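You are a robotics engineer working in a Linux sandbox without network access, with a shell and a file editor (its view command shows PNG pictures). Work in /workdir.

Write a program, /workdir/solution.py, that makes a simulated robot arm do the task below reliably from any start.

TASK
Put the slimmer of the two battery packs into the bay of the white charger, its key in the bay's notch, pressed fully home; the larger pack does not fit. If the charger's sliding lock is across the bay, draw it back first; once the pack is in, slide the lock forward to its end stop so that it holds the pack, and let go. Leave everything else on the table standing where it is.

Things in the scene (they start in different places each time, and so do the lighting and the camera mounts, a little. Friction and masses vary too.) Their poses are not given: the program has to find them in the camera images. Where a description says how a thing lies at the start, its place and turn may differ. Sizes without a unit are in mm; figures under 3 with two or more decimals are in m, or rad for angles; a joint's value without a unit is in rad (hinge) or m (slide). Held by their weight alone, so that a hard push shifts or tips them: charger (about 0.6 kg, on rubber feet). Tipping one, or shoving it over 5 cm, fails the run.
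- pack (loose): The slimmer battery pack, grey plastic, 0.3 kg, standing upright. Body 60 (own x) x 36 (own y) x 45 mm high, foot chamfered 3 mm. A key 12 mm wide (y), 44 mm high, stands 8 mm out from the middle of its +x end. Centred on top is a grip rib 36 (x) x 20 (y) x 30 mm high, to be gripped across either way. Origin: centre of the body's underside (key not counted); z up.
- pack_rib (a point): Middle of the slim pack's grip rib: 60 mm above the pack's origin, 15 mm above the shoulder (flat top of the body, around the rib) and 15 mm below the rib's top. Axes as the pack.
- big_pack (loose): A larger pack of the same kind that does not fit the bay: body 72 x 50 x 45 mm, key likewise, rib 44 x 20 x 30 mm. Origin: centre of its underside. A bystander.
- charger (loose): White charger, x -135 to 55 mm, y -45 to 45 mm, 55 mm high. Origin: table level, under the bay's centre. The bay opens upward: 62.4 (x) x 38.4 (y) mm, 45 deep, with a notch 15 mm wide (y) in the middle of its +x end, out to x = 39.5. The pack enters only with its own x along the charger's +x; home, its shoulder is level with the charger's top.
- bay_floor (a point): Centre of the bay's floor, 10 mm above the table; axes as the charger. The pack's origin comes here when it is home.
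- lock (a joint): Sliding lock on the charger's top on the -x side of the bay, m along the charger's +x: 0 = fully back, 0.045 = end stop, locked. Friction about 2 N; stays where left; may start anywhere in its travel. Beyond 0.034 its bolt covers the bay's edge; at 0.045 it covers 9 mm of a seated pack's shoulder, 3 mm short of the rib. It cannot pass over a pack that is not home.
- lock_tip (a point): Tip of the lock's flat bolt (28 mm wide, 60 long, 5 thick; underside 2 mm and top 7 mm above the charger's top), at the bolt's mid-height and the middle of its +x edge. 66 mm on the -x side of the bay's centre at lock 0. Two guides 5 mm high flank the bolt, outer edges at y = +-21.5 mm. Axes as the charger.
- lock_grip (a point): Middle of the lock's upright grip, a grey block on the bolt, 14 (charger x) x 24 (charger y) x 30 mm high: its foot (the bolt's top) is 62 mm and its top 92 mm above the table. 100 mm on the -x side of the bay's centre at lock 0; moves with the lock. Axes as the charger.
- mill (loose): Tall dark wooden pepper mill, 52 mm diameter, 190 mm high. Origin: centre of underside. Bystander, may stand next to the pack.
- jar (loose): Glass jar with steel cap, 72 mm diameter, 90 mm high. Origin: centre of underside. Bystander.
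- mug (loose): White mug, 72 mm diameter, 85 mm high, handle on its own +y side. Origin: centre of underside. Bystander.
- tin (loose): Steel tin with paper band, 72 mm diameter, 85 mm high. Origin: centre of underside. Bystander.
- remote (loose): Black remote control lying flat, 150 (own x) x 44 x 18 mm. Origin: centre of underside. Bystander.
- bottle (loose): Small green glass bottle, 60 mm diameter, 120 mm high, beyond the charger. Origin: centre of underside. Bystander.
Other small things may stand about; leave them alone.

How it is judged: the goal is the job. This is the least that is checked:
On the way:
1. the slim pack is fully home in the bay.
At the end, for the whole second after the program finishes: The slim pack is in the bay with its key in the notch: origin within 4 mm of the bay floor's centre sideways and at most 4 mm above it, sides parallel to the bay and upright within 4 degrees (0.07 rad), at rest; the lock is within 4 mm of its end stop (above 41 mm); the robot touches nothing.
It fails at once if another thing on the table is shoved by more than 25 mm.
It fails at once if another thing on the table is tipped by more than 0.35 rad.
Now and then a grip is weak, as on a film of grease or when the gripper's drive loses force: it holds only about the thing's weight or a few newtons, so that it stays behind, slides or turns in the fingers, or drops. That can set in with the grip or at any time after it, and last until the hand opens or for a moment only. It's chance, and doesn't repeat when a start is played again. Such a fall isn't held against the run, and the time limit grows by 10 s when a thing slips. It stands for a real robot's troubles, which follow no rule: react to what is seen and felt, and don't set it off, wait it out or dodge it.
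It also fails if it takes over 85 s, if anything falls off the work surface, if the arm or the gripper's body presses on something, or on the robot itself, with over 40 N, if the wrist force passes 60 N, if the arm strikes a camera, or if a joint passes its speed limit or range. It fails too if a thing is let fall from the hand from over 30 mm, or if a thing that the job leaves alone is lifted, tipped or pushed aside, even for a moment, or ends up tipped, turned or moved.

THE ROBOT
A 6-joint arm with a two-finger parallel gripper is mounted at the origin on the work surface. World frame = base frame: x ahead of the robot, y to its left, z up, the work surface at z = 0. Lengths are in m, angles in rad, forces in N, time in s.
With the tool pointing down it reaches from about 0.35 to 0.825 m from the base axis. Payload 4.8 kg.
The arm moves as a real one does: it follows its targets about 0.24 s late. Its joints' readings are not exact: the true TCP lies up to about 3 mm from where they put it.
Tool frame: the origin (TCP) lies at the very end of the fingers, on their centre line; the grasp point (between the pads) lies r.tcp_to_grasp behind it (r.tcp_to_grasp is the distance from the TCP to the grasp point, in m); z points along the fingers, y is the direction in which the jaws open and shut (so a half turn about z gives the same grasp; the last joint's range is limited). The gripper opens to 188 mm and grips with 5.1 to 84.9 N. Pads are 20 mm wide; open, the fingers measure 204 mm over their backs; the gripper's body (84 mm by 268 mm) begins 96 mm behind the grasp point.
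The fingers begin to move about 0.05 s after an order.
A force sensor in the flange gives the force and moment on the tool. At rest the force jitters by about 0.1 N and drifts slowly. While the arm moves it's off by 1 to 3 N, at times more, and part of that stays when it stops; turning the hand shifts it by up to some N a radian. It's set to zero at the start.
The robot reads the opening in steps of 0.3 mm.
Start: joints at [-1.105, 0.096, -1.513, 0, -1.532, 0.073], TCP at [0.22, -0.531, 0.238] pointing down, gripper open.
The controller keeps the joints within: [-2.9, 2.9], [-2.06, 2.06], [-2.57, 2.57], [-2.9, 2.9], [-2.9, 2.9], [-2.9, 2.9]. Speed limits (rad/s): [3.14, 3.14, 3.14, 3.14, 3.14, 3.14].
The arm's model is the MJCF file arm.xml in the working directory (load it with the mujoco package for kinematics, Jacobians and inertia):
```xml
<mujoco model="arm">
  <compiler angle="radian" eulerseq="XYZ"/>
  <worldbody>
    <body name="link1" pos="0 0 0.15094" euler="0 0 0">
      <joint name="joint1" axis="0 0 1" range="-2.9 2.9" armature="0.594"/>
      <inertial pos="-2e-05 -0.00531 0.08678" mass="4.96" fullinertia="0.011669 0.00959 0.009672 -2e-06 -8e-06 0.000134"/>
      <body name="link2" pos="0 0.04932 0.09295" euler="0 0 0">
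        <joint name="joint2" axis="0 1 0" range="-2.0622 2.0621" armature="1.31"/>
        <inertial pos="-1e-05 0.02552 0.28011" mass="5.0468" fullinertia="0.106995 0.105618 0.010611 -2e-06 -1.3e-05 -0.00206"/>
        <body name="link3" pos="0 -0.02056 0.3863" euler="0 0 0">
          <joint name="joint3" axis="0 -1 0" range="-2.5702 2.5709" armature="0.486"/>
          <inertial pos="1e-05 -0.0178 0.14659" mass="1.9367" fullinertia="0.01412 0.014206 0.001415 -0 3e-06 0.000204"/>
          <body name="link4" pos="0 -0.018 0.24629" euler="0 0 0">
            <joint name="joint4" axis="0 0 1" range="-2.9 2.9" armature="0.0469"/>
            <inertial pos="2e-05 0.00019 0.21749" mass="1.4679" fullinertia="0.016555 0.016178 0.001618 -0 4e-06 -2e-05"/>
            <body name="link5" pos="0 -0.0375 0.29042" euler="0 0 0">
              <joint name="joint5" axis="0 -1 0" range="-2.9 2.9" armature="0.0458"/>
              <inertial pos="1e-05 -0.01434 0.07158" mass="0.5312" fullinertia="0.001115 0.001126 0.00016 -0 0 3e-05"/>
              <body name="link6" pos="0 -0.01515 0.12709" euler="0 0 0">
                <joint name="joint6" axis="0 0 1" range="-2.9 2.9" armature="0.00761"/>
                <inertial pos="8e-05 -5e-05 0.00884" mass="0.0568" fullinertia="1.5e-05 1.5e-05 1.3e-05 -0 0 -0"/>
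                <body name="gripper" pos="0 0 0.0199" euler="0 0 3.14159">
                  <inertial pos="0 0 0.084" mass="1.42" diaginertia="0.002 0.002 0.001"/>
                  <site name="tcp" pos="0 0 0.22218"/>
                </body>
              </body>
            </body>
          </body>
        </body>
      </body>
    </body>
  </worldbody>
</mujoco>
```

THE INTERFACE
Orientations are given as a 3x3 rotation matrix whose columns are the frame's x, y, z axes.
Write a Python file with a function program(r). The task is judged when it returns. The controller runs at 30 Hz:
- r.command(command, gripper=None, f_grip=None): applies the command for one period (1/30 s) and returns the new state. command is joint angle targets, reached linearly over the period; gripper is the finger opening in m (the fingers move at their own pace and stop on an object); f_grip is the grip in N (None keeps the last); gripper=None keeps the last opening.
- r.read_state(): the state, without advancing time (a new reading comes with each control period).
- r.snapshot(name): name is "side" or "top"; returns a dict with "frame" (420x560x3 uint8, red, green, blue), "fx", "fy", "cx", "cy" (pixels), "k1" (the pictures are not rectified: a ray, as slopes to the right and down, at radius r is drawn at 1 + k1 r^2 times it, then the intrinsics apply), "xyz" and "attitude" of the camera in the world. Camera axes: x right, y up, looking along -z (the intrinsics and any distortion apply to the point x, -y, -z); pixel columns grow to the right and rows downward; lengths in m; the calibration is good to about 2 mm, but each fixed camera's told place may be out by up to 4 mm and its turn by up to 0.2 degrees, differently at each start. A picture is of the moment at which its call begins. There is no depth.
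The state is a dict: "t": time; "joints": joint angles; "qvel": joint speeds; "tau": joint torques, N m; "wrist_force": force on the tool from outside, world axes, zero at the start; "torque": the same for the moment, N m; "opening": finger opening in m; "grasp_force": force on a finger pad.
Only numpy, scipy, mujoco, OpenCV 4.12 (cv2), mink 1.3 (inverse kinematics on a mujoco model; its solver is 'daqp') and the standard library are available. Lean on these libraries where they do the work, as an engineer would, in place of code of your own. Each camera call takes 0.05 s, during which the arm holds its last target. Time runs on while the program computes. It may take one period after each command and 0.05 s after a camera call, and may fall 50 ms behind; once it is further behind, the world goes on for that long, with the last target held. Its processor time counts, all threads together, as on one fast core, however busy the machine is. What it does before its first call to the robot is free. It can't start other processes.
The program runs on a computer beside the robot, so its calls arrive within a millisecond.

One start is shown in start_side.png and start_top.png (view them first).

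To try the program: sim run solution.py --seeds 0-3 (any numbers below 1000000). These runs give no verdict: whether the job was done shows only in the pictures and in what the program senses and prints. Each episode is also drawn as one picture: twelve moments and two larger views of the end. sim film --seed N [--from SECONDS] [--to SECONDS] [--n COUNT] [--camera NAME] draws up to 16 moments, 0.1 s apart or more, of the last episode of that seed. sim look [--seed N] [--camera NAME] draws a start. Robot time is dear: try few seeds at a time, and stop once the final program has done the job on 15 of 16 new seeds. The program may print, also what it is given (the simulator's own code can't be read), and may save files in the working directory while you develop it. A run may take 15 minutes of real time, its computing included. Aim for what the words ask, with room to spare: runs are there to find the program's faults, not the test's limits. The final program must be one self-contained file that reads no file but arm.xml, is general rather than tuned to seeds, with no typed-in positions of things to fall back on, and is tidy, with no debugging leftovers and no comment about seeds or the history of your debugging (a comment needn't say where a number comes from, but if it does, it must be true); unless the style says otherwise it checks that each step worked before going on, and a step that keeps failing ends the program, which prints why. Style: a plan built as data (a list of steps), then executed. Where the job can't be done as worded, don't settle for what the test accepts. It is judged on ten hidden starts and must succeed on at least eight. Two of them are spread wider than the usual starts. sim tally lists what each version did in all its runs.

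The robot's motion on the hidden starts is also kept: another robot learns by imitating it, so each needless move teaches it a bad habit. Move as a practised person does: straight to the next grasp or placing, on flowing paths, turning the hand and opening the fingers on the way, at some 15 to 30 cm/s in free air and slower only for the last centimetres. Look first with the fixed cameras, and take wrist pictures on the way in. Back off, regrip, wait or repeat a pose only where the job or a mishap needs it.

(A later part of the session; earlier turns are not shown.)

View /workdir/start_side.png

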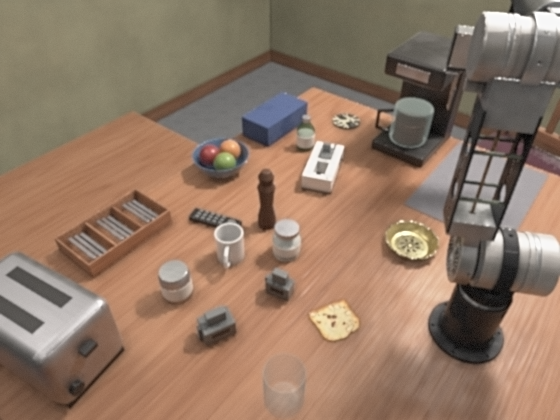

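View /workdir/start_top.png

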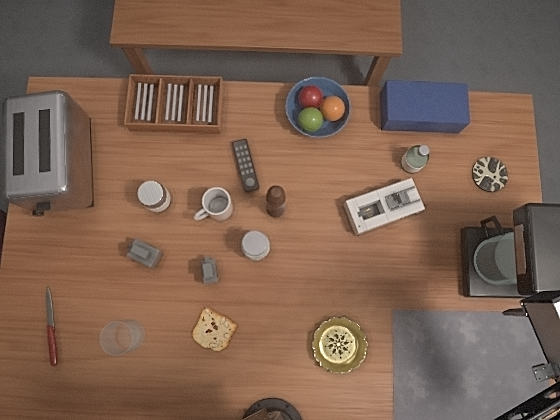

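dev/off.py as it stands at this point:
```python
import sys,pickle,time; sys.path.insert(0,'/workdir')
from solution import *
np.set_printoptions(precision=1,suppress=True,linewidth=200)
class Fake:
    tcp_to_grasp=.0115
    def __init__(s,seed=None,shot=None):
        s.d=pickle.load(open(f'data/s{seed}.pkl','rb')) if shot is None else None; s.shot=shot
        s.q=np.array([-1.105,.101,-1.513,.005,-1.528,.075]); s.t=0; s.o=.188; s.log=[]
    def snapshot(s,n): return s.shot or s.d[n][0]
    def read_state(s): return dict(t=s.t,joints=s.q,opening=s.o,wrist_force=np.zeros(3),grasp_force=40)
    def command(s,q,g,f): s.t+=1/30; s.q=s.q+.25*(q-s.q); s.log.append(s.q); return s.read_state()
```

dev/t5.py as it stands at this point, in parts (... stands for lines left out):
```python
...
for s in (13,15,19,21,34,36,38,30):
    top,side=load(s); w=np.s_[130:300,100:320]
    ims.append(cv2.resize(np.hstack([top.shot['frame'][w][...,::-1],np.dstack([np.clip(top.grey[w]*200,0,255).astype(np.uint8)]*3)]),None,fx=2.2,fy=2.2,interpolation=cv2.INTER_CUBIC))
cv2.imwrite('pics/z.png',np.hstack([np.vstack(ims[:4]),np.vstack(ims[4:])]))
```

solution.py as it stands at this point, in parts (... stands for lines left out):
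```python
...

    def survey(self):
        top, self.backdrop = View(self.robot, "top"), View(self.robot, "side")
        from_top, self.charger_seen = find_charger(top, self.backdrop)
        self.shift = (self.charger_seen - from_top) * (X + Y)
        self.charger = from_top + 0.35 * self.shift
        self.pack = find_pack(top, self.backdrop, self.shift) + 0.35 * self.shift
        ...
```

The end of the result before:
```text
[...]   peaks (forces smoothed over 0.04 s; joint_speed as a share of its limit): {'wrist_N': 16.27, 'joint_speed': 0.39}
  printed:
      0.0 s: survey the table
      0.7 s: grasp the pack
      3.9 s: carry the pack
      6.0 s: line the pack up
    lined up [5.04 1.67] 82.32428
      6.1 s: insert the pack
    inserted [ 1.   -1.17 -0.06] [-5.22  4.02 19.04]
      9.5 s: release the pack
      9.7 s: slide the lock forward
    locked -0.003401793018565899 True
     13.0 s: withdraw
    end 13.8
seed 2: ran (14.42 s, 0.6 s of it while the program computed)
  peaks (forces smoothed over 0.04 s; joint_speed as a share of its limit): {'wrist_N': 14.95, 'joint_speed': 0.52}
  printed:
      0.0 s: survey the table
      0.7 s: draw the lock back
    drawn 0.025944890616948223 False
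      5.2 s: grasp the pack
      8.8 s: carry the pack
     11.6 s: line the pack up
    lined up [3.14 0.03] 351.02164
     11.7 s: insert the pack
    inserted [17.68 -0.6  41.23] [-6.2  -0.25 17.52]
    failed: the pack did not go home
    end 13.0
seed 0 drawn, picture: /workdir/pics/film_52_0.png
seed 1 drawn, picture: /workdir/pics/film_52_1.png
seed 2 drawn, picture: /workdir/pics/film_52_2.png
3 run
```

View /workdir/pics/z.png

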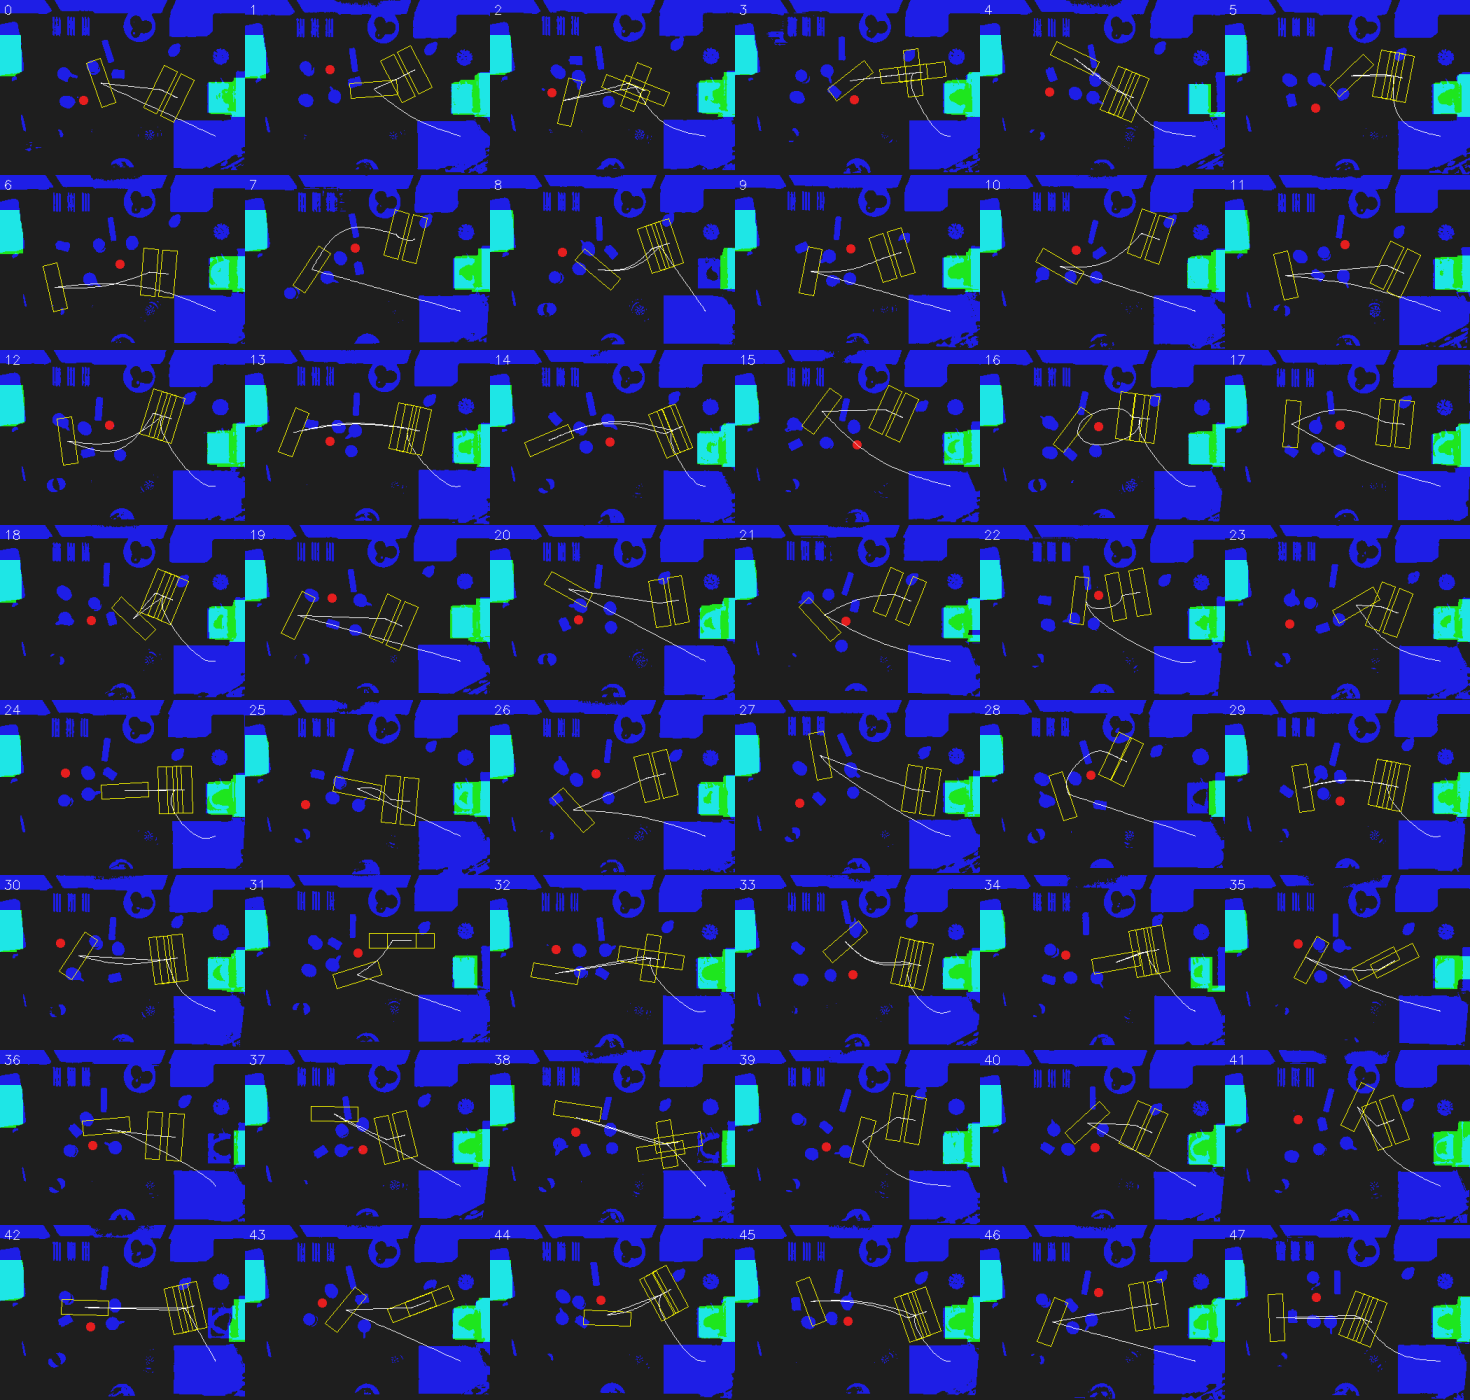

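```bash
cd /workdir; cat > dev/tr.py <<'E'
from off import *
import solution
def load(s): return pickle.load(open(f'data/r{s}.pkl','rb'))
def trace(s,t0,t1,k=2):
    log,shots,end=load(s); a=Arm(Fake(0)); ch=shots[-1][3]['charger']; R=rotation(ch)
    for q,g,st,tg in log[::k]:
        if t0<=st['t']<=t1:
            a.state=st; m=a.measured()
            print(f"{st['t']:.2f}",(tg[:3]-ch[:3])@R*1e3,(m-tg)[:3]@R*1e3,st['wrist_force']@R,st['torque']@R*10,f"{st['opening']*1e3:.1f} {st['grasp_force']:.0f}")
if __name__=='__main__': trace(int(sys.argv[1]),float(sys.argv[2]),float(sys.argv[3]),int(sys.argv[4]) if len(sys.argv)>4 else 2)
E
cat > dev/hv.py <<'E'
from tr import *
rows=[]
for s in sys.argv[1:]:
    log,shots,end=load(s); row=[]
    ch=shots[-1][3]['charger_seen']
    for n,d in [(x[0],x[2]) for x in shots[2:]][-3:]+[('side',end[0]),('top',end[1])]:
        v=View(Fake(shot=d),n); c=v.project(to_world(np.array([-.03,0,.07]),ch)).astype(int)
        row.append(cv2.resize(d['frame'][c[1]-45:c[1]+45,c[0]-45:c[0]+45,::-1],None,fx=4,fy=4,interpolation=cv2.INTER_CUBIC))
    cv2.putText(row[0],s,(5,25),0,.8,(0,255,0),2)
    rows.append(np.hstack(row+[row[0]*0]*(5-len(row))))
cv2.imwrite('pics/z.png',np.vstack(rows))
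E
python dev/hv.py 0 1 2; python dev/tr.py 0 3.6 4.8; echo; python dev/tr.py 0 6.9 15; echo;  python dev/tr.py 2 2.8 5.4; echo; python dev/tr.py 2 11.4 13
```

View /workdir/pics/z.png

View /workdir/pics/film_52_2.png

```text
3.62 [321.1 116.   65.9] [-5.4  0.6 16.4] [-0.9 -0.5 -0.8] [-0.7  0.  -0. ] 46.1 0
3.69 [321.9 116.   58.3] [-1.   0.7 15.8] [ 0.6  0.7 -0. ] [ 0.9 -1.3 -0. ] 46.1 0
3.76 [322.  116.1  53.3] [ 1.3 -0.7 13.7] [ 0.1 -0.2  0.1] [ 0.3 -0.1 -0. ] 46.1 0
3.83 [322.  116.1  51. ] [ 3.  -2.9 10.4] [ 0.7 -1.8  0.6] [-0.6 -0.5  0. ] 46.1 0
3.89 [322.  116.1  50.1] [ 2.6 -2.7  6.2] [ 0.4 -0.4 -1.3] [ 0.1 -0.1 -0. ] 46.1 0
3.96 [322.  116.1  50. ] [ 2.2 -2.3  3.2] [ 0.3  0.3 -0.3] [ 0.  0. -0.] 46.1 0
4.03 [322.  116.1  50. ] [ 1.8 -1.8  1.6] [0.8 0.5 0.1] [ 0.1 -0.2  0. ] 46.1 0
4.09 [322.  116.1  50. ] [ 1.2 -1.5  0.7] [0.6 0.  0.1] [ 0.1 -0.4  0. ] 46.1 0
4.16 [322.  116.1  50. ] [ 0.4 -1.4  0. ] [-0.2 -0.7  0. ] [-0.1 -0.3  0.2] 46.1 0
4.22 [322.  116.1  50. ] [-0.6 -1.2 -0.7] [ 0.2 -0.7  0.2] [-0.2 -0.3  0.1] 40.9 0
4.29 [322.  116.1  50. ] [-1.4 -1.1 -1.3] [ 0.4 -0.2 -0.1] [-0.1 -0.2 -0. ] 27.4 0
4.36 [322.  116.1  50. ] [-2.3 -0.5 -1.6] [0.6 0.4 0.3] [ 1.1 -0.9  0.1] 19.8 40
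4.42 [322.  116.1  51.3] [-2.4 -0.5 -2.9] [0.4 0.8 4. ] [ 0.9 -0.7  0.1] 19.8 40
4.49 [322.  116.1  54.4] [-2.3 -0.5 -6. ] [0.1 0.4 4.3] [-0.3  0.4  0.1] 19.8 40
4.56 [322.  116.   59.2] [ -2.2  -0.3 -10.6] [ 0.6 -0.5 -4.1] [-0.6  0.3  0. ] 19.8 40
4.62 [322. 116.  67.] [ -2.4   0.5 -16.5] [ 0.4 -1.3 -4.1] [-0.7 -0.8 -0.1] 19.8 40
4.69 [321.9 116.   77.7] [ -4.    2.7 -23.1] [-1.2 -0.  -5.6] [ 0.1 -0.1  0. ] 19.8 40
4.76 [321.6 115.9  92.4] [ -5.2   4.5 -28.8] [-1.  -0.  -5.4] [ 0.2 -0.   0. ] 19.8 40

6.96 [  0.1   0.  130.9] [-1.5 -3.4 21.3] [-15.    1.3  -2.7] [-1.4  5.3  1.3] 19.8 40
7.03 [  0.    0.  125.5] [-2.3 -3.6 17. ] [-15.2   1.8  -3. ] [0.9 5.5 1.4] 19.8 40
7.09 [  0.    0.  122.9] [-2.  -3.1 10.5] [-13.2   3.2  -3.4] [1.  3.9 1.3] 19.8 40
7.16 [  0.    0.  121.6] [-2.2 -2.3  5.4] [-12.8   2.4  -2.4] [1.1 4.7 1.3] 19.8 40
7.22 [ -0.   -0.  121.4] [-2.  -1.8  1.8] [-13.9   2.2  -3.8] [0.8 5.  1.3] 19.8 40
7.29 [ -0.   -0.  121.4] [-1.1 -1.3 -0.3] [-14.1   2.5  -3.9] [0.9 4.4 1.4] 19.8 40
7.41 [  0.   -0.1 121.1] [ 0.4 -0.5 -1.4] [-13.9   2.5  -2.9] [0.8 4.3 1.3] 19.8 40
7.47 [  0.   -0.3 119.7] [ 1.4  0.2 -0.5] [-13.8   2.1  -3.3] [0.8 4.5 1.4] 19.8 40
7.54 [  0.   -0.8 117.2] [2.1 0.8 1.3] [-13.1   2.1  -3.1] [0.9 4.3 1.3] 19.8 40
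7.61 [  0.1  -1.5 113.8] [2.5 1.3 3.3] [-13.6   2.1  -3.1] [0.7 4.4 1.3] 19.8 40
7.67 [  0.1  -2.  110.9] [2.7 1.7 3.6] [-13.9   3.   -3. ] [1.  4.4 1.3] 19.8 40
7.74 [  0.1  -2.4 109.1] [2.8 1.7 2.4] [-13.3   2.7  -3.4] [0.9 4.3 1.3] 19.8 40
7.81 [  0.1  -2.5 108.5] [2.9 1.6 0.8] [-13.2   2.1  -3.8] [0.8 4.5 1.3] 19.8 40
7.88 [  0.1  -2.5 108.1] [3.  1.3 0. ] [-13.3   2.2  -3.1] [0.8 4.4 1.3] 19.8 40
7.94 [  0.1  -2.5 106.9] [3. 1. 1.] [-13.5   2.5  -2.7] [1.  4.5 1.3] 19.8 40
8.01 [  0.1  -2.5 105.7] [2.8 0.6 2. ] [-13.7   2.3  -2.7] [0.7 4.  1.3] 19.8 40
8.07 [  0.1  -2.5 104.5] [2.  0.4 2.3] [-12.9   2.4  -3.1] [1.  4.4 1.3] 19.8 40
8.14 [  0.1  -2.5 103.3] [1.2 0.3 2.5] [-13.8   2.7  -2.8] [1.  4.3 1.3] 19.8 40
8.21 [  0.1  -2.5 102.1] [0.3 0.2 2.7] [-13.7   3.2  -2.5] [1.  4.5 1.4] 19.8 40
8.28 [  0.1  -2.5 100.9] [-0.4  0.   2.7] [-13.6   2.4  -2.9] [1.  4.5 1.3] 19.8 40
8.34 [ 0.1 -2.5 99.7] [-1.  -0.   2.8] [-14.3   2.5  -1.4] [1.5 4.4 1.4] 19.8 40
8.41 [ 0.1 -2.5 98.5] [-1.5  1.2  3. ] [-13.9   2.7  -2.1] [1.3 4.3 1.4] 19.8 40
8.47 [ 0.1 -2.5 97.1] [-1.5  2.1  3.5] [-12.9   2.5   0.8] [1.6 1.6 1.3] 19.8 40
8.54 [ 0.1 -2.5 95.7] [-0.5  2.   3.5] [-13.7   3.2  -2.9] [3.1 4.9 1.5] 19.8 40
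8.61 [ 0.1 -2.5 94. ] [0.2 2.  3.1] [-14.2   3.4  -3.7] [4.2 4.  1.7] 19.8 40
8.68 [ 0.1 -2.5 92.1] [0.4 2.  3.5] [-14.1   4.3  -2.8] [6.8 4.3 1.8] 19.8 40
8.74 [ 0.1 -2.5 90.4] [0.2 1.8 3.5] [-13.4   4.2  -2.4] [7.1 4.1 1.8] 19.8 40
8.81 [ 0.1 -2.5 88.6] [-0.2  1.3  3.5] [-13.3   4.5  -2.8] [7.3 3.7 1.6] 19.8 40
8.88 [ 0.1 -2.5 86.8] [-0.7  1.   3.6] [-13.6   5.1  -3. ] [7.8 3.9 1.3] 19.8 40
8.94 [ 0.1 -2.4 85.1] [-1.   0.7  3.7] [-13.8   5.4  -2.2] [8.2 2.4 1.2] 19.8 40
9.01 [ 0.1 -2.4 83.4] [-1.   0.4  3.8] [-13.4   4.9  -1.6] [7.9 3.5 1.3] 19.8 40
9.07 [ 0.  -2.4 81.7] [-1.1  0.2  3.7] [-13.4   4.9  -1.9] [7.8 1.6 1.3] 19.8 40
9.14 [ 0.  -2.3 80.1] [-1.3 -0.1  3.7] [-12.3   4.5  -1.6] [7.5 0.8 1.2] 19.8 40
9.21 [ 0.  -2.3 78.4] [-1.3 -0.2  3.8] [-13.1   4.8  -2.2] [7.3 0.3 1.3] 19.8 40
9.28 [ 0.  -2.3 76.7] [-1.4 -0.2  3.8] [-12.    4.7  -1.2] [ 7.2 -0.2  1.2] 19.8 40
9.34 [ 0.1 -2.3 75.1] [-1.5 -0.3  3.8] [-11.4   4.1  -1.9] [ 6.9 -0.5  1.2] 19.8 40
9.41 [ 0.1 -2.3 73.4] [-1.5 -0.3  3.8] [-12.1   4.8  -1.4] [ 6.8 -0.5  1.3] 19.8 40
9.47 [ 0.1 -2.3 71.8] [-1.6 -0.3  3.7] [-12.2   4.   -1.8] [ 6.6 -0.7  1.3] 19.8 40
9.54 [ 0.1 -2.3 70.1] [-1.6 -0.3  3.7] [-11.9   4.   -2.7] [ 6.5 -0.8  1.3] 19.8 40
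9.61 [ 0.2 -2.3 68.4] [-1.6 -0.3  3.9] [-12.    3.6  -1.2] [ 6.5 -0.8  1.2] 19.8 40
9.68 [ 0.2 -2.3 67.2] [-1.6 -0.3  3.4] [-12.6   3.8  -1.3] [ 6.3 -0.6  1.3] 19.8 40
9.74 [ 0.2 -2.3 66. ] [-1.6 -0.3  3. ] [-12.2   4.1  -2.2] [ 5.9 -0.9  1.3] 19.8 40
9.81 [ 0.2 -2.3 64.8] [-1.7 -0.3  2.9] [-12.3   4.   -1.9] [ 5.9 -0.8  1.1] 19.8 40
9.88 [ 0.2 -2.2 63.6] [-1.7 -0.3  2.9] [-11.4   4.3  -1.7] [ 6.1 -2.1  1. ] 19.8 40
9.94 [ 0.2 -2.2 62.4] [-1.7 -0.3  2.9] [-11.1   4.4  -1.8] [ 6.2 -2.6  0.8] 19.8 40
10.01 [ 0.3 -2.2 61.2] [-1.8 -0.3  2.9] [-11.2   4.8  -2.3] [ 6.2 -3.   0.8] 19.8 40
10.07 [ 0.3 -2.2 60. ] [-2.1 -0.5  2.9] [-11.1   4.2  -2.1] [ 5.2 -2.1  0.7] 19.8 40
10.14 [ 0.4 -2.2 58.8] [-2.2 -0.6  3. ] [-10.6   3.8  -2.3] [ 5.  -2.3  0.6] 19.8 40
10.21 [ 0.4 -2.1 57.6] [-2.3 -0.6  2.9] [-11.3   4.1  -2.3] [ 4.5 -2.2  0.7] 19.8 40
10.28 [ 0.5 -2.1 56.4] [-2.3 -0.6  2.9] [-12.    3.5  -2.1] [ 4.2 -2.2  0.7] 19.8 40
10.34 [ 0.5 -2.1 55.2] [-2.5 -0.7  3.6] [-11.5   4.6   4. ] [ 8.  -3.7  0.6] 19.8 40
10.41 [ 0.5 -2.1 54.3] [-2.5 -0.8  4.4] [-11.5   6.5  10.4] [13.5 -3.8  0.5] 19.8 40
10.47 [ 0.6 -2.  54.3] [-2.6 -0.9  4.3] [-10.9   7.5  14.9] [17.5 -5.4  0.3] 19.8 40
10.54 [ 0.6 -1.9 54.8] [-2.7 -1.   3.8] [-10.7   8.1  16.2] [19.  -5.7  0.1] 19.8 40
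10.61 [ 0.7 -1.7 55.6] [-2.8 -1.2  3. ] [-10.9   8.2  16.2] [19.  -5.6  0.1] 19.8 40
10.68 [ 0.8 -1.6 56.3] [-2.9 -1.3  2.3] [-10.7   8.3  16.4] [19.  -5.7  0.2] 19.8 40
10.74 [ 0.8 -1.6 56.3] [-3.2 -1.9  2. ] [-13.3   0.7   5. ] [4.8 1.9 1.3] 20.7 2
10.81 [ 0.8 -1.6 56.3] [-4.5 -3.2  0.5] [-14.5   2.5  -0.7] [0.9 4.5 1.2] 29.6 0
10.88 [ 0.8 -1.6 57.2] [-5.2 -3.3 -0.2] [-13.9   2.4   0.3] [0.9 4.5 1.3] 32.9 0
10.94 [ 0.8 -1.6 59.2] [-5.3 -2.5 -2.5] [-13.7   2.3  -0.4] [1.1 4.4 1.3] 33.9 0
11.01 [ 0.8 -1.6 63.6] [-5.2 -1.3 -6.9] [-14.1   1.8  -0.3] [0.6 4.7 1.3] 33.9 0
11.07 [ 0.7 -1.6 71.3] [ -4.5   1.1 -14.6] [-14.3   2.2  -2. ] [0.6 4.9 1.4] 33.9 0
11.14 [ 0.2 -1.6 81.6] [ -2.6   3.8 -21.7] [-14.5   3.7  -1.9] [1.1 4.5 1.5] 33.9 0
11.21 [-1.2 -1.6 92.7] [  0.    5.5 -24.5] [-12.8   4.3  -2.9] [0.6 4.4 1.4] 33.9 0
11.28 [ -4.1  -1.5 102.2] [  3.9   4.4 -22.4] [-14.1   3.5  -0.1] [0.8 4.4 1.4] 33.9 0
11.34 [ -9.7  -1.4 108.3] [  9.8   2.5 -16.3] [-13.8   3.1  -0.2] [0.9 4.5 1.3] 33.9 0
11.41 [-18.6  -1.3 111.4] [18.8  1.  -9.4] [-14.5   1.   -0.9] [0.7 4.4 1.4] 32.9 0
11.47 [-31.4  -1.1 112.7] [27.  -0.6 -4. ] [-12.9   1.9  -1.9] [0.8 3.9 1.3] 22.6 0
11.54 [-47.6  -0.9 113. ] [33.7 -1.8 -0.8] [-12.5   1.5  -1.2] [0.7 2.6 1.2] 8.2 0
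11.61 [-65.   -0.7 113. ] [37.3 -2.3  0.8] [-13.7   2.9   0.4] [1.1 3.6 1.3] 2.1 0
11.68 [-81.2  -0.4 112.7] [37.1 -2.4  1.9] [-14.5   2.    0.7] [0.9 4.3 1.3] 0.6 0
11.74 [-94.   -0.3 111.5] [32.7 -2.7  4.6] [-15.9   0.2  -0. ] [0.9 4.6 1.3] 0.6 0
11.81 [-102.8   -0.1  108.6] [24.9 -2.8  8.3] [-14.9   2.5   1.3] [0.7 4.8 1.3] 0.6 0
11.88 [-108.1   -0.1  102.7] [14.4 -1.7 12.8] [-15.7   2.5  -0. ] [0.6 4.5 1.1] 0.6 0
11.94 [-110.7   -0.    94.5] [ 7.   0.1 17.7] [-12.9   1.3   0.4] [0.8 3.7 1.4] 0.6 0
12.01 [-111.7   -0.    86.1] [ 2.4 -1.2 20.7] [-16.7   2.3   0.7] [1.  6.8 1.4] 0.6 0
12.07 [-112.    -0.    79.1] [-0.1 -3.5 18.7] [-13.    1.9   0.1] [0.8 4.5 1.3] 0.6 0
12.14 [-112.    -0.    75.2] [-1.1 -2.7 12.7] [-14.3   1.5  -0.9] [1.  5.  1.3] 0.6 0
12.21 [-112.    -0.    73.6] [-1.1 -0.8  6.3] [-14.5   2.   -0.3] [1.1 4.4 1.3] 0.6 0
12.28 [-112.    0.   73.] [-1.2  0.4  1.8] [-13.1   3.4  -0.7] [1.2 4.4 1.3] 0.6 0
12.34 [-110.3   -0.    73. ] [-3.   1.1 -0.8] [-13.2   2.6   0.2] [1.  4.3 1.3] 0.6 0
12.41 [-106.4   -0.    73. ] [-7.   1.8 -2. ] [-14.2   3.1  -0.1] [0.9 4.8 1.4] 0.6 0
12.47 [-101.1   -0.    73. ] [-10.8   2.1  -2.8] [-14.6   2.8   1. ] [0.6 5.2 1.3] 0.6 0
12.54 [-95.8  -0.   73. ] [-11.9   2.6  -4. ] [-13.7   2.7   0.4] [0.9 4.9 1.4] 0.6 0
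12.61 [-90.6  -0.   73. ] [-11.8   2.9  -5.1] [-13.7   3.2   0.4] [0.4 7.5 1.3] 0.6 1
12.68 [-86.6  -0.   73. ] [-10.8   2.9  -4.9] [-17.1   2.4  -2.5] [0.4 9.9 1.3] 0.6 1
12.74 [-83.4  -0.   73. ] [-8.8  2.7 -4.3] [-16.5   2.8  -1.8] [1.6 9.6 1.4] 0.6 1
12.81 [-80.9  -0.   73. ] [-6.8  2.5 -3.1] [-15.6   3.   -2.3] [1.4 9.4 1.4] 0.6 1
12.88 [-78.9  -0.   73. ] [-5.2  2.2 -1.7] [-16.3   3.   -2.1] [1.4 9.6 1.4] 0.6 1
12.94 [-77.4  -0.   73. ] [-3.5  2.  -0.5] [-16.5   2.3  -2.2] [1.3 9.6 1.2] 0.6 1
13.01 [-76.2  -0.   73. ] [-2.1  1.9  0.4] [-16.6   1.8  -2. ] [1.3 9.5 1.2] 0.6 1
13.07 [-75.2   0.   73. ] [-1.1  1.6  1.1] [-15.5   2.8  -1.7] [3.1 9.4 1.3] 0.3 1
13.14 [-74.2   0.   73. ] [-0.6  1.   1.5] [-16.5   3.5  -1.3] [4.4 9.5 1.4] 0.3 1
13.21 [-73.2   0.   73. ] [-0.6  0.2  1.8] [-17.4   4.5  -1. ] [ 5.6 11.3  1.4] 0.3 1
13.28 [-72.2   0.   73. ] [-0.8 -0.4  1.8] [-17.2   4.7  -2.2] [ 5.4 11.1  1.4] 0.3 1
13.34 [-71.2   0.   73. ] [-1.  -1.1  1.8] [-17.2   4.6  -0.9] [ 5.7 11.3  1.3] 0.3 1
13.41 [-70.2   0.   73. ] [-1.3 -1.6  1.8] [-17.3   4.7  -0.6] [ 5.6 11.9  1.4] 0.3 2
13.47 [-69.2   0.   73. ] [-1.6 -2.1  1.8] [-17.4   5.1  -0.1] [ 5.3 11.9  1.5] 0.6 2
13.54 [-68.2   0.   73. ] [-2.4 -2.2  1.8] [-17.1   5.3   0.2] [ 5.8 11.7  1.5] 0.6 2
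13.61 [-67.2   0.   73. ] [-3.4 -2.2  1.8] [-18.    4.9   0.8] [ 5.9 13.8  1.6] 0.6 2
13.68 [-66.2   0.   73. ] [-3.7 -2.4  1.8] [-18.9   3.9   1.5] [ 4.2 15.2  1.6] 0.6 2
13.74 [-65.2   0.   73. ] [-3.3 -2.6  1.7] [-18.9   3.2   2.1] [ 2.4 15.4  1.5] 0.6 2
13.81 [-64.2   0.   73. ] [-3.  -2.7  1.7] [-19.7   3.    3.5] [ 2.  16.4  1.5] 0.6 3
13.88 [-63.8   0.   73. ] [-2.4 -2.7  1.7] [-19.6   3.4   4.5] [ 2.1 17.3  1.6] 0.6 3
13.94 [-64.6   0.   73. ] [-0.7 -2.7  1.6] [-20.    3.6   5.1] [ 2.1 17.5  1.7] 0.6 3
14.01 [-66.   0.  73.] [ 0.9 -2.7  1.6] [-20.    3.4   5.8] [ 2.  17.7  1.6] 0.6 3
14.07 [-67.5   0.   73. ] [ 2.4 -2.8  1.6] [-20.2   3.1   5.9] [ 1.9 18.5  1.5] 0.6 3
14.14 [-68.5   0.   73. ] [ 3.5 -2.8  1.6] [-20.1   3.    5.3] [ 1.5 18.5  1.3] 0.6 3
14.21 [-68.7   0.   73. ] [ 3.6 -2.8  1.5] [-19.1   2.6   5.5] [ 0.8 16.   1.3] 0.6 3
14.28 [-68.7   0.   73.6] [ 3.6 -2.8  0.8] [-18.9   2.7   4.3] [ 0.8 15.1  1.2] 0.6 2
14.34 [-68.7   0.   75.4] [ 3.6 -2.7 -1.3] [-18.6   2.7   4.5] [ 0.8 14.7  1.3] 0.6 2
14.41 [-68.7   0.   79.8] [ 3.6 -2.3 -6.2] [-17.8  -1.4   1.8] [-6.  13.   1.1] 0.3 2
14.47 [-68.7   0.   87.5] [  3.8   1.  -14.3] [-16.4  -0.1  -0.1] [-4.4 11.   1.2] 0.3 1
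14.54 [-68.7   0.   98.2] [  4.    5.6 -24.6] [-17.2   0.4  -3. ] [-3.6 12.   1.1] 0.6 1
14.61 [-68.7   0.  110.6] [  4.7   9.1 -31.9] [-15.2   2.4  -3.3] [0.9 7.3 1.5] 0.6 1
14.68 [-68.7   0.  122.5] [  4.3   9.3 -32.1] [-13.7   3.1  -1. ] [1.  4.6 1.5] 0.6 0
14.74 [-68.7   0.  132.1] [  4.    7.2 -28.6] [-14.5   2.6  -0.5] [0.6 4.7 1.4] 0.6 0
14.81 [-68.7   0.  138.4] [  3.6   5.3 -22.6] [-12.4   2.5   1.5] [0.6 4.4 1.4] 0.6 0
14.88 [-68.7   0.  141.6] [  2.2   4.  -15.1] [-14.8   1.8  -0.9] [0.6 4.6 1.4] 0.6 0
14.94 [-68.7   0.  142.7] [ 0.7  2.5 -8. ] [-14.6   2.8   0.5] [0.6 4.5 1.4] 0.6 0

2.80 [-48.6   8.4 106. ] [-20.2  17.9  11.7] [-1.8  1.5 -2.2] [ 0.1 -0.7  0.3] 0.6 0
2.87 [-42.7   3.7  98.1] [-14.2  10.8  13.6] [-0.6  1.7  0.5] [ 0.1 -0.8  0.1] 0.6 0
2.93 [-39.6   1.3  89.8] [-8.6  5.6 15.3] [0.4 1.3 0.3] [-0.2 -1.   0.2] 0.6 0
3.00 [-38.4   0.3  82.4] [-4.2  1.9 14.9] [-1.2 -0.3  1. ] [-0.3 -0.9  0.3] 0.6 0
3.07 [-38.    0.   76.9] [-1.8 -0.6 12.5] [-1.1  1.2 -0.4] [ 0.2 -0.5  0.3] 0.6 0
3.13 [-38.    0.   74.3] [-0.9 -3.2  9.3] [-1.   0.2  0.2] [ 0.  -0.3  0.2] 0.6 0
3.20 [-38.    0.   73.2] [-0.7 -5.2  6.7] [-2.1  0.6  0.1] [-0.1 -0.1  0.3] 0.6 0
3.27 [-38.   0.  73.] [-0.7 -5.9  4.5] [-1.8  0.4  0.3] [-0.  -0.3  0.2] 0.6 0
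3.33 [-38.   0.  73.] [-0.8 -5.2  2.7] [-1.7 -0.2  0.4] [ 0.2 -0.1  0.2] 0.6 0
3.40 [-38.   0.  73.] [-1.  -4.4  1.5] [-1.4 -0.   0.4] [ 0.2 -0.1  0.1] 0.6 0
3.47 [-38.6   0.   73. ] [-0.6 -3.6  0.8] [-1.5  0.5  0.5] [ 0.2 -0.1  0.3] 0.6 0
3.53 [-41.3   0.   73. ] [ 2.  -2.8  0. ] [-1.3 -0.6  0.6] [ 0.2 -0.2  0.4] 0.6 0
3.60 [-46.2   0.   73. ] [ 6.5 -1.8 -0.9] [-0.4  0.2  1.1] [ 0.3 -1.3  0.2] 0.6 0
3.67 [-51.   0.  73.] [ 8.4 -0.8 -2.1] [-1.8  0.1  0.7] [ 0.1 -0.6  0.2] 0.6 0
3.73 [-54.7   0.   73. ] [ 7.9 -0.  -3.3] [ 0.1 -0.1  0.2] [-2.1 -5.   0.2] 0.6 1
3.80 [-57.7   0.   73. ] [ 7.3  0.3 -3.2] [ 2.  -0.8 -0.2] [-3.1 -5.6  0.2] 0.3 1
3.87 [-59.9   0.   73. ] [ 5.9  1.1 -3. ] [ 0.7  0.1 -1.5] [-1.1 -5.   0.2] 0.6 1
3.93 [-61.7   0.   73. ] [ 4.6  1.7 -2.4] [ 1.1  0.1 -1.7] [-0.2 -4.6  0.2] 0.6 1
4.00 [-63.1   0.   73. ] [ 3.5  1.8 -1.5] [ 1.6  0.3 -2.1] [ 0.1 -4.7  0.2] 0.6 1
4.07 [-64.2   0.   73. ] [ 2.6  1.7 -0.6] [ 0.8 -0.6 -2.5] [ 0.4 -4.7  0.2] 0.6 1
4.13 [-65.2   0.   73. ] [2.  1.5 0.2] [ 0.3  0.9 -1.8] [ 0.7 -4.7  0.2] 0.6 1
4.20 [-66.2   0.   73. ] [1.8 1.2 0.7] [ 0.7  1.4 -1.6] [ 0.7 -4.9  0.2] 0.6 1
4.27 [-67.2   0.   73. ] [1.7 1.  1.1] [ 1.2  0.4 -2. ] [ 0.7 -4.8  0.2] 0.6 1
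4.33 [-68.2   0.   73. ] [1.7 0.9 1.2] [ 1.2 -0.  -2.2] [ 0.7 -4.8  0.1] 0.6 1
4.40 [-69.2   0.   73. ] [1.7 0.8 1.2] [ 1.2  0.4 -1.9] [ 0.7 -4.9  0.1] 0.6 1
4.47 [-70.2   0.   73. ] [1.8 0.7 1.2] [ 1.7  0.8 -1.7] [ 0.6 -5.   0.1] 0.6 1
4.53 [-71.2   0.   73. ] [1.9 0.6 1.2] [ 1.2  1.2 -1.4] [ 0.6 -5.   0. ] 0.6 1
4.60 [-72.2   0.   73. ] [2.1 0.6 1.2] [ 1.3  0.5 -1.4] [ 0.6 -5.   0. ] 0.6 1
4.67 [-73.2   0.   73. ] [2.2 0.5 1.2] [ 1.3  0.7 -1.1] [ 1.1 -5.   0. ] 0.6 1
4.73 [-74.2   0.   73. ] [2.3 0.4 1.2] [ 1.3  0.2 -1. ] [ 1.2 -5.   0.1] 0.6 1
4.80 [-75.2   0.   73. ] [2.4 0.5 1.2] [ 1.5  0.5 -1.9] [ 1.  -5.  -0.1] 0.6 1
4.87 [-76.2   0.   73. ] [2.2 0.4 1.3] [ 1.2  0.6 -2.1] [ 1.1 -5.2  0. ] 0.6 1
4.93 [-75.8   0.   73. ] [0.6 0.3 1.3] [ 0.8  1.1 -2.2] [ 1.  -5.1  0.1] 0.6 1
5.00 [-74.6   0.   73. ] [-1.6  0.1  1.4] [ 0.4  1.  -2.7] [ 0.9 -4.1 -0. ] 0.6 1
5.07 [-73.1   0.   73. ] [-3.1 -0.   1.2] [0.8 2.4 0.9] [ 3.7 -4.7 -0.1] 0.6 1
5.13 [-71.8   0.   73. ] [-4.5 -0.7  0.7] [0.1 1.7 1.3] [ 2.6 -4.4  0. ] 0.6 1
5.20 [-71.2   0.   73. ] [-4.9 -1.4  0. ] [-1.6  0.4 -0.4] [-0.2  0.3  0.2] 0.6 0
5.27 [-71.2   0.   73.3] [-4.  -1.5 -0.8] [-1.5  0.4  0.2] [ 0.1 -0.2  0.3] 0.6 0
5.33 [-71.2   0.   74.8] [-3.1 -1.5 -2.7] [-1.6  0.7 -0.2] [ 0.  -0.1  0.2] 0.6 0
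5.40 [-71.1   0.   77.8] [-2.3 -1.5 -5.7] [-1.3  1.2  0.4] [ 0.  -0.3  0.2] 0.6 0

11.40 [  0.   -3.9 126.2] [-1.3 -2.4 10.2] [ 0.4  0.5 -3. ] [ 7.5  0.4 -0.3] 35.7 40
11.47 [  0.   -3.9 125. ] [-1.6 -2.3  5.8] [ 0.6  0.2 -3.5] [ 7.4  0.6 -0.3] 35.7 40
11.53 [  0.   -3.9 124.8] [-1.  -2.3  2.8] [ 1.1  0.3 -3.5] [ 7.1  0.  -0.2] 35.7 40
11.60 [  0.   -3.9 124.8] [-0.1 -2.   1.1] [ 1.1  0.9 -3.3] [ 7.1  0.1 -0.2] 35.7 40
11.72 [ -0.   -3.9 124.7] [ 1.3 -1.3 -0.1] [ 1.3  0.2 -2.3] [ 7.  -0.1  0. ] 35.7 40
11.78 [ -0.2  -3.9 123.9] [ 1.9 -0.8  0.2] [ 1.   0.2 -2.1] [ 7.2 -0.   0. ] 35.7 40
11.85 [ -0.7  -4.  121.9] [ 2.6 -0.5  1.5] [ 1.  -0.2 -1.9] [ 7.  -0.1 -0.1] 35.7 40
11.92 [ -1.4  -4.  118.9] [ 3.3 -0.3  3.4] [ 1.1  0.3 -1.7] [ 6.9  0.2 -0.1] 35.7 40
11.98 [ -2.2  -4.  115.6] [4.1 0.  5. ] [ 1.2  0.9 -1.5] [ 6.8  0.4 -0.2] 35.7 40
12.05 [ -2.8  -4.  113.3] [4.6 0.3 4.8] [ 1.5  0.  -2.4] [ 6.7 -0.5  0. ] 35.7 40
12.12 [ -3.1  -4.  112. ] [4.2 0.8 3. ] [ 1.7  0.7 -4. ] [ 7.3 -0.4 -0. ] 35.7 40
12.18 [ -3.1  -4.  111.8] [3.1 1.1 1.1] [ 1.7  0.2 -3. ] [ 7.3  0.4 -0.2] 35.7 40
12.25 [ -3.1  -4.  110.9] [2.2 1.  1.1] [ 1.4  0.2 -3.1] [ 7.3  0.2 -0.2] 35.7 40
12.32 [ -3.1  -4.  109.7] [1.5 0.6 1.9] [ 1.3  0.4 -2.3] [ 6.9  0.2 -0.2] 35.7 40
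12.38 [ -3.1  -4.  108.5] [0.7 0.4 2.3] [ 1.4  0.8 -2.1] [ 6.9  0.2 -0.1] 35.7 40
12.45 [ -3.1  -4.  107.3] [0.1 0.3 2.3] [ 1.3  0.5 -2.5] [ 7.   0.2 -0.2] 35.7 40
12.52 [ -3.1  -4.  106.1] [-0.5  0.2  2.3] [ 0.7 -0.1 -3. ] [ 7.   0.3 -0.2] 35.7 40
12.58 [ -3.1  -4.  104.9] [-0.9  0.1  2.3] [ 0.8  0.6 -3. ] [ 7.   0.3 -0.2] 35.7 40
12.65 [ -3.1  -4.  103.7] [-0.9 -0.5  3.1] [0.3 2.  3.2] [ 6.5  0.6 -0.1] 35.7 40
12.72 [ -3.1  -4.  102.6] [-0.8 -1.2  4.1] [-0.   3.3  7.6] [ 7.5  0.3 -0.3] 35.7 40
12.78 [ -3.2  -3.9 102.1] [-0.6 -2.   4.5] [ 0.2  4.6 11.3] [ 7.1  1.  -0.6] 35.7 40
12.85 [ -3.2  -3.8 102.2] [-0.6 -2.5  4.4] [-0.4  6.1 14.1] [ 7.9  1.  -0.5] 35.7 40
12.92 [ -3.3  -3.6 102.6] [-0.5 -2.8  4. ] [-0.7  6.4 14.4] [ 8.2  0.9 -0.4] 35.7 40
12.98 [ -3.4  -3.4 103. ] [-0.4 -3.   3.6] [-0.8  6.3 14.4] [ 8.1  0.8 -0.4] 35.7 40
```

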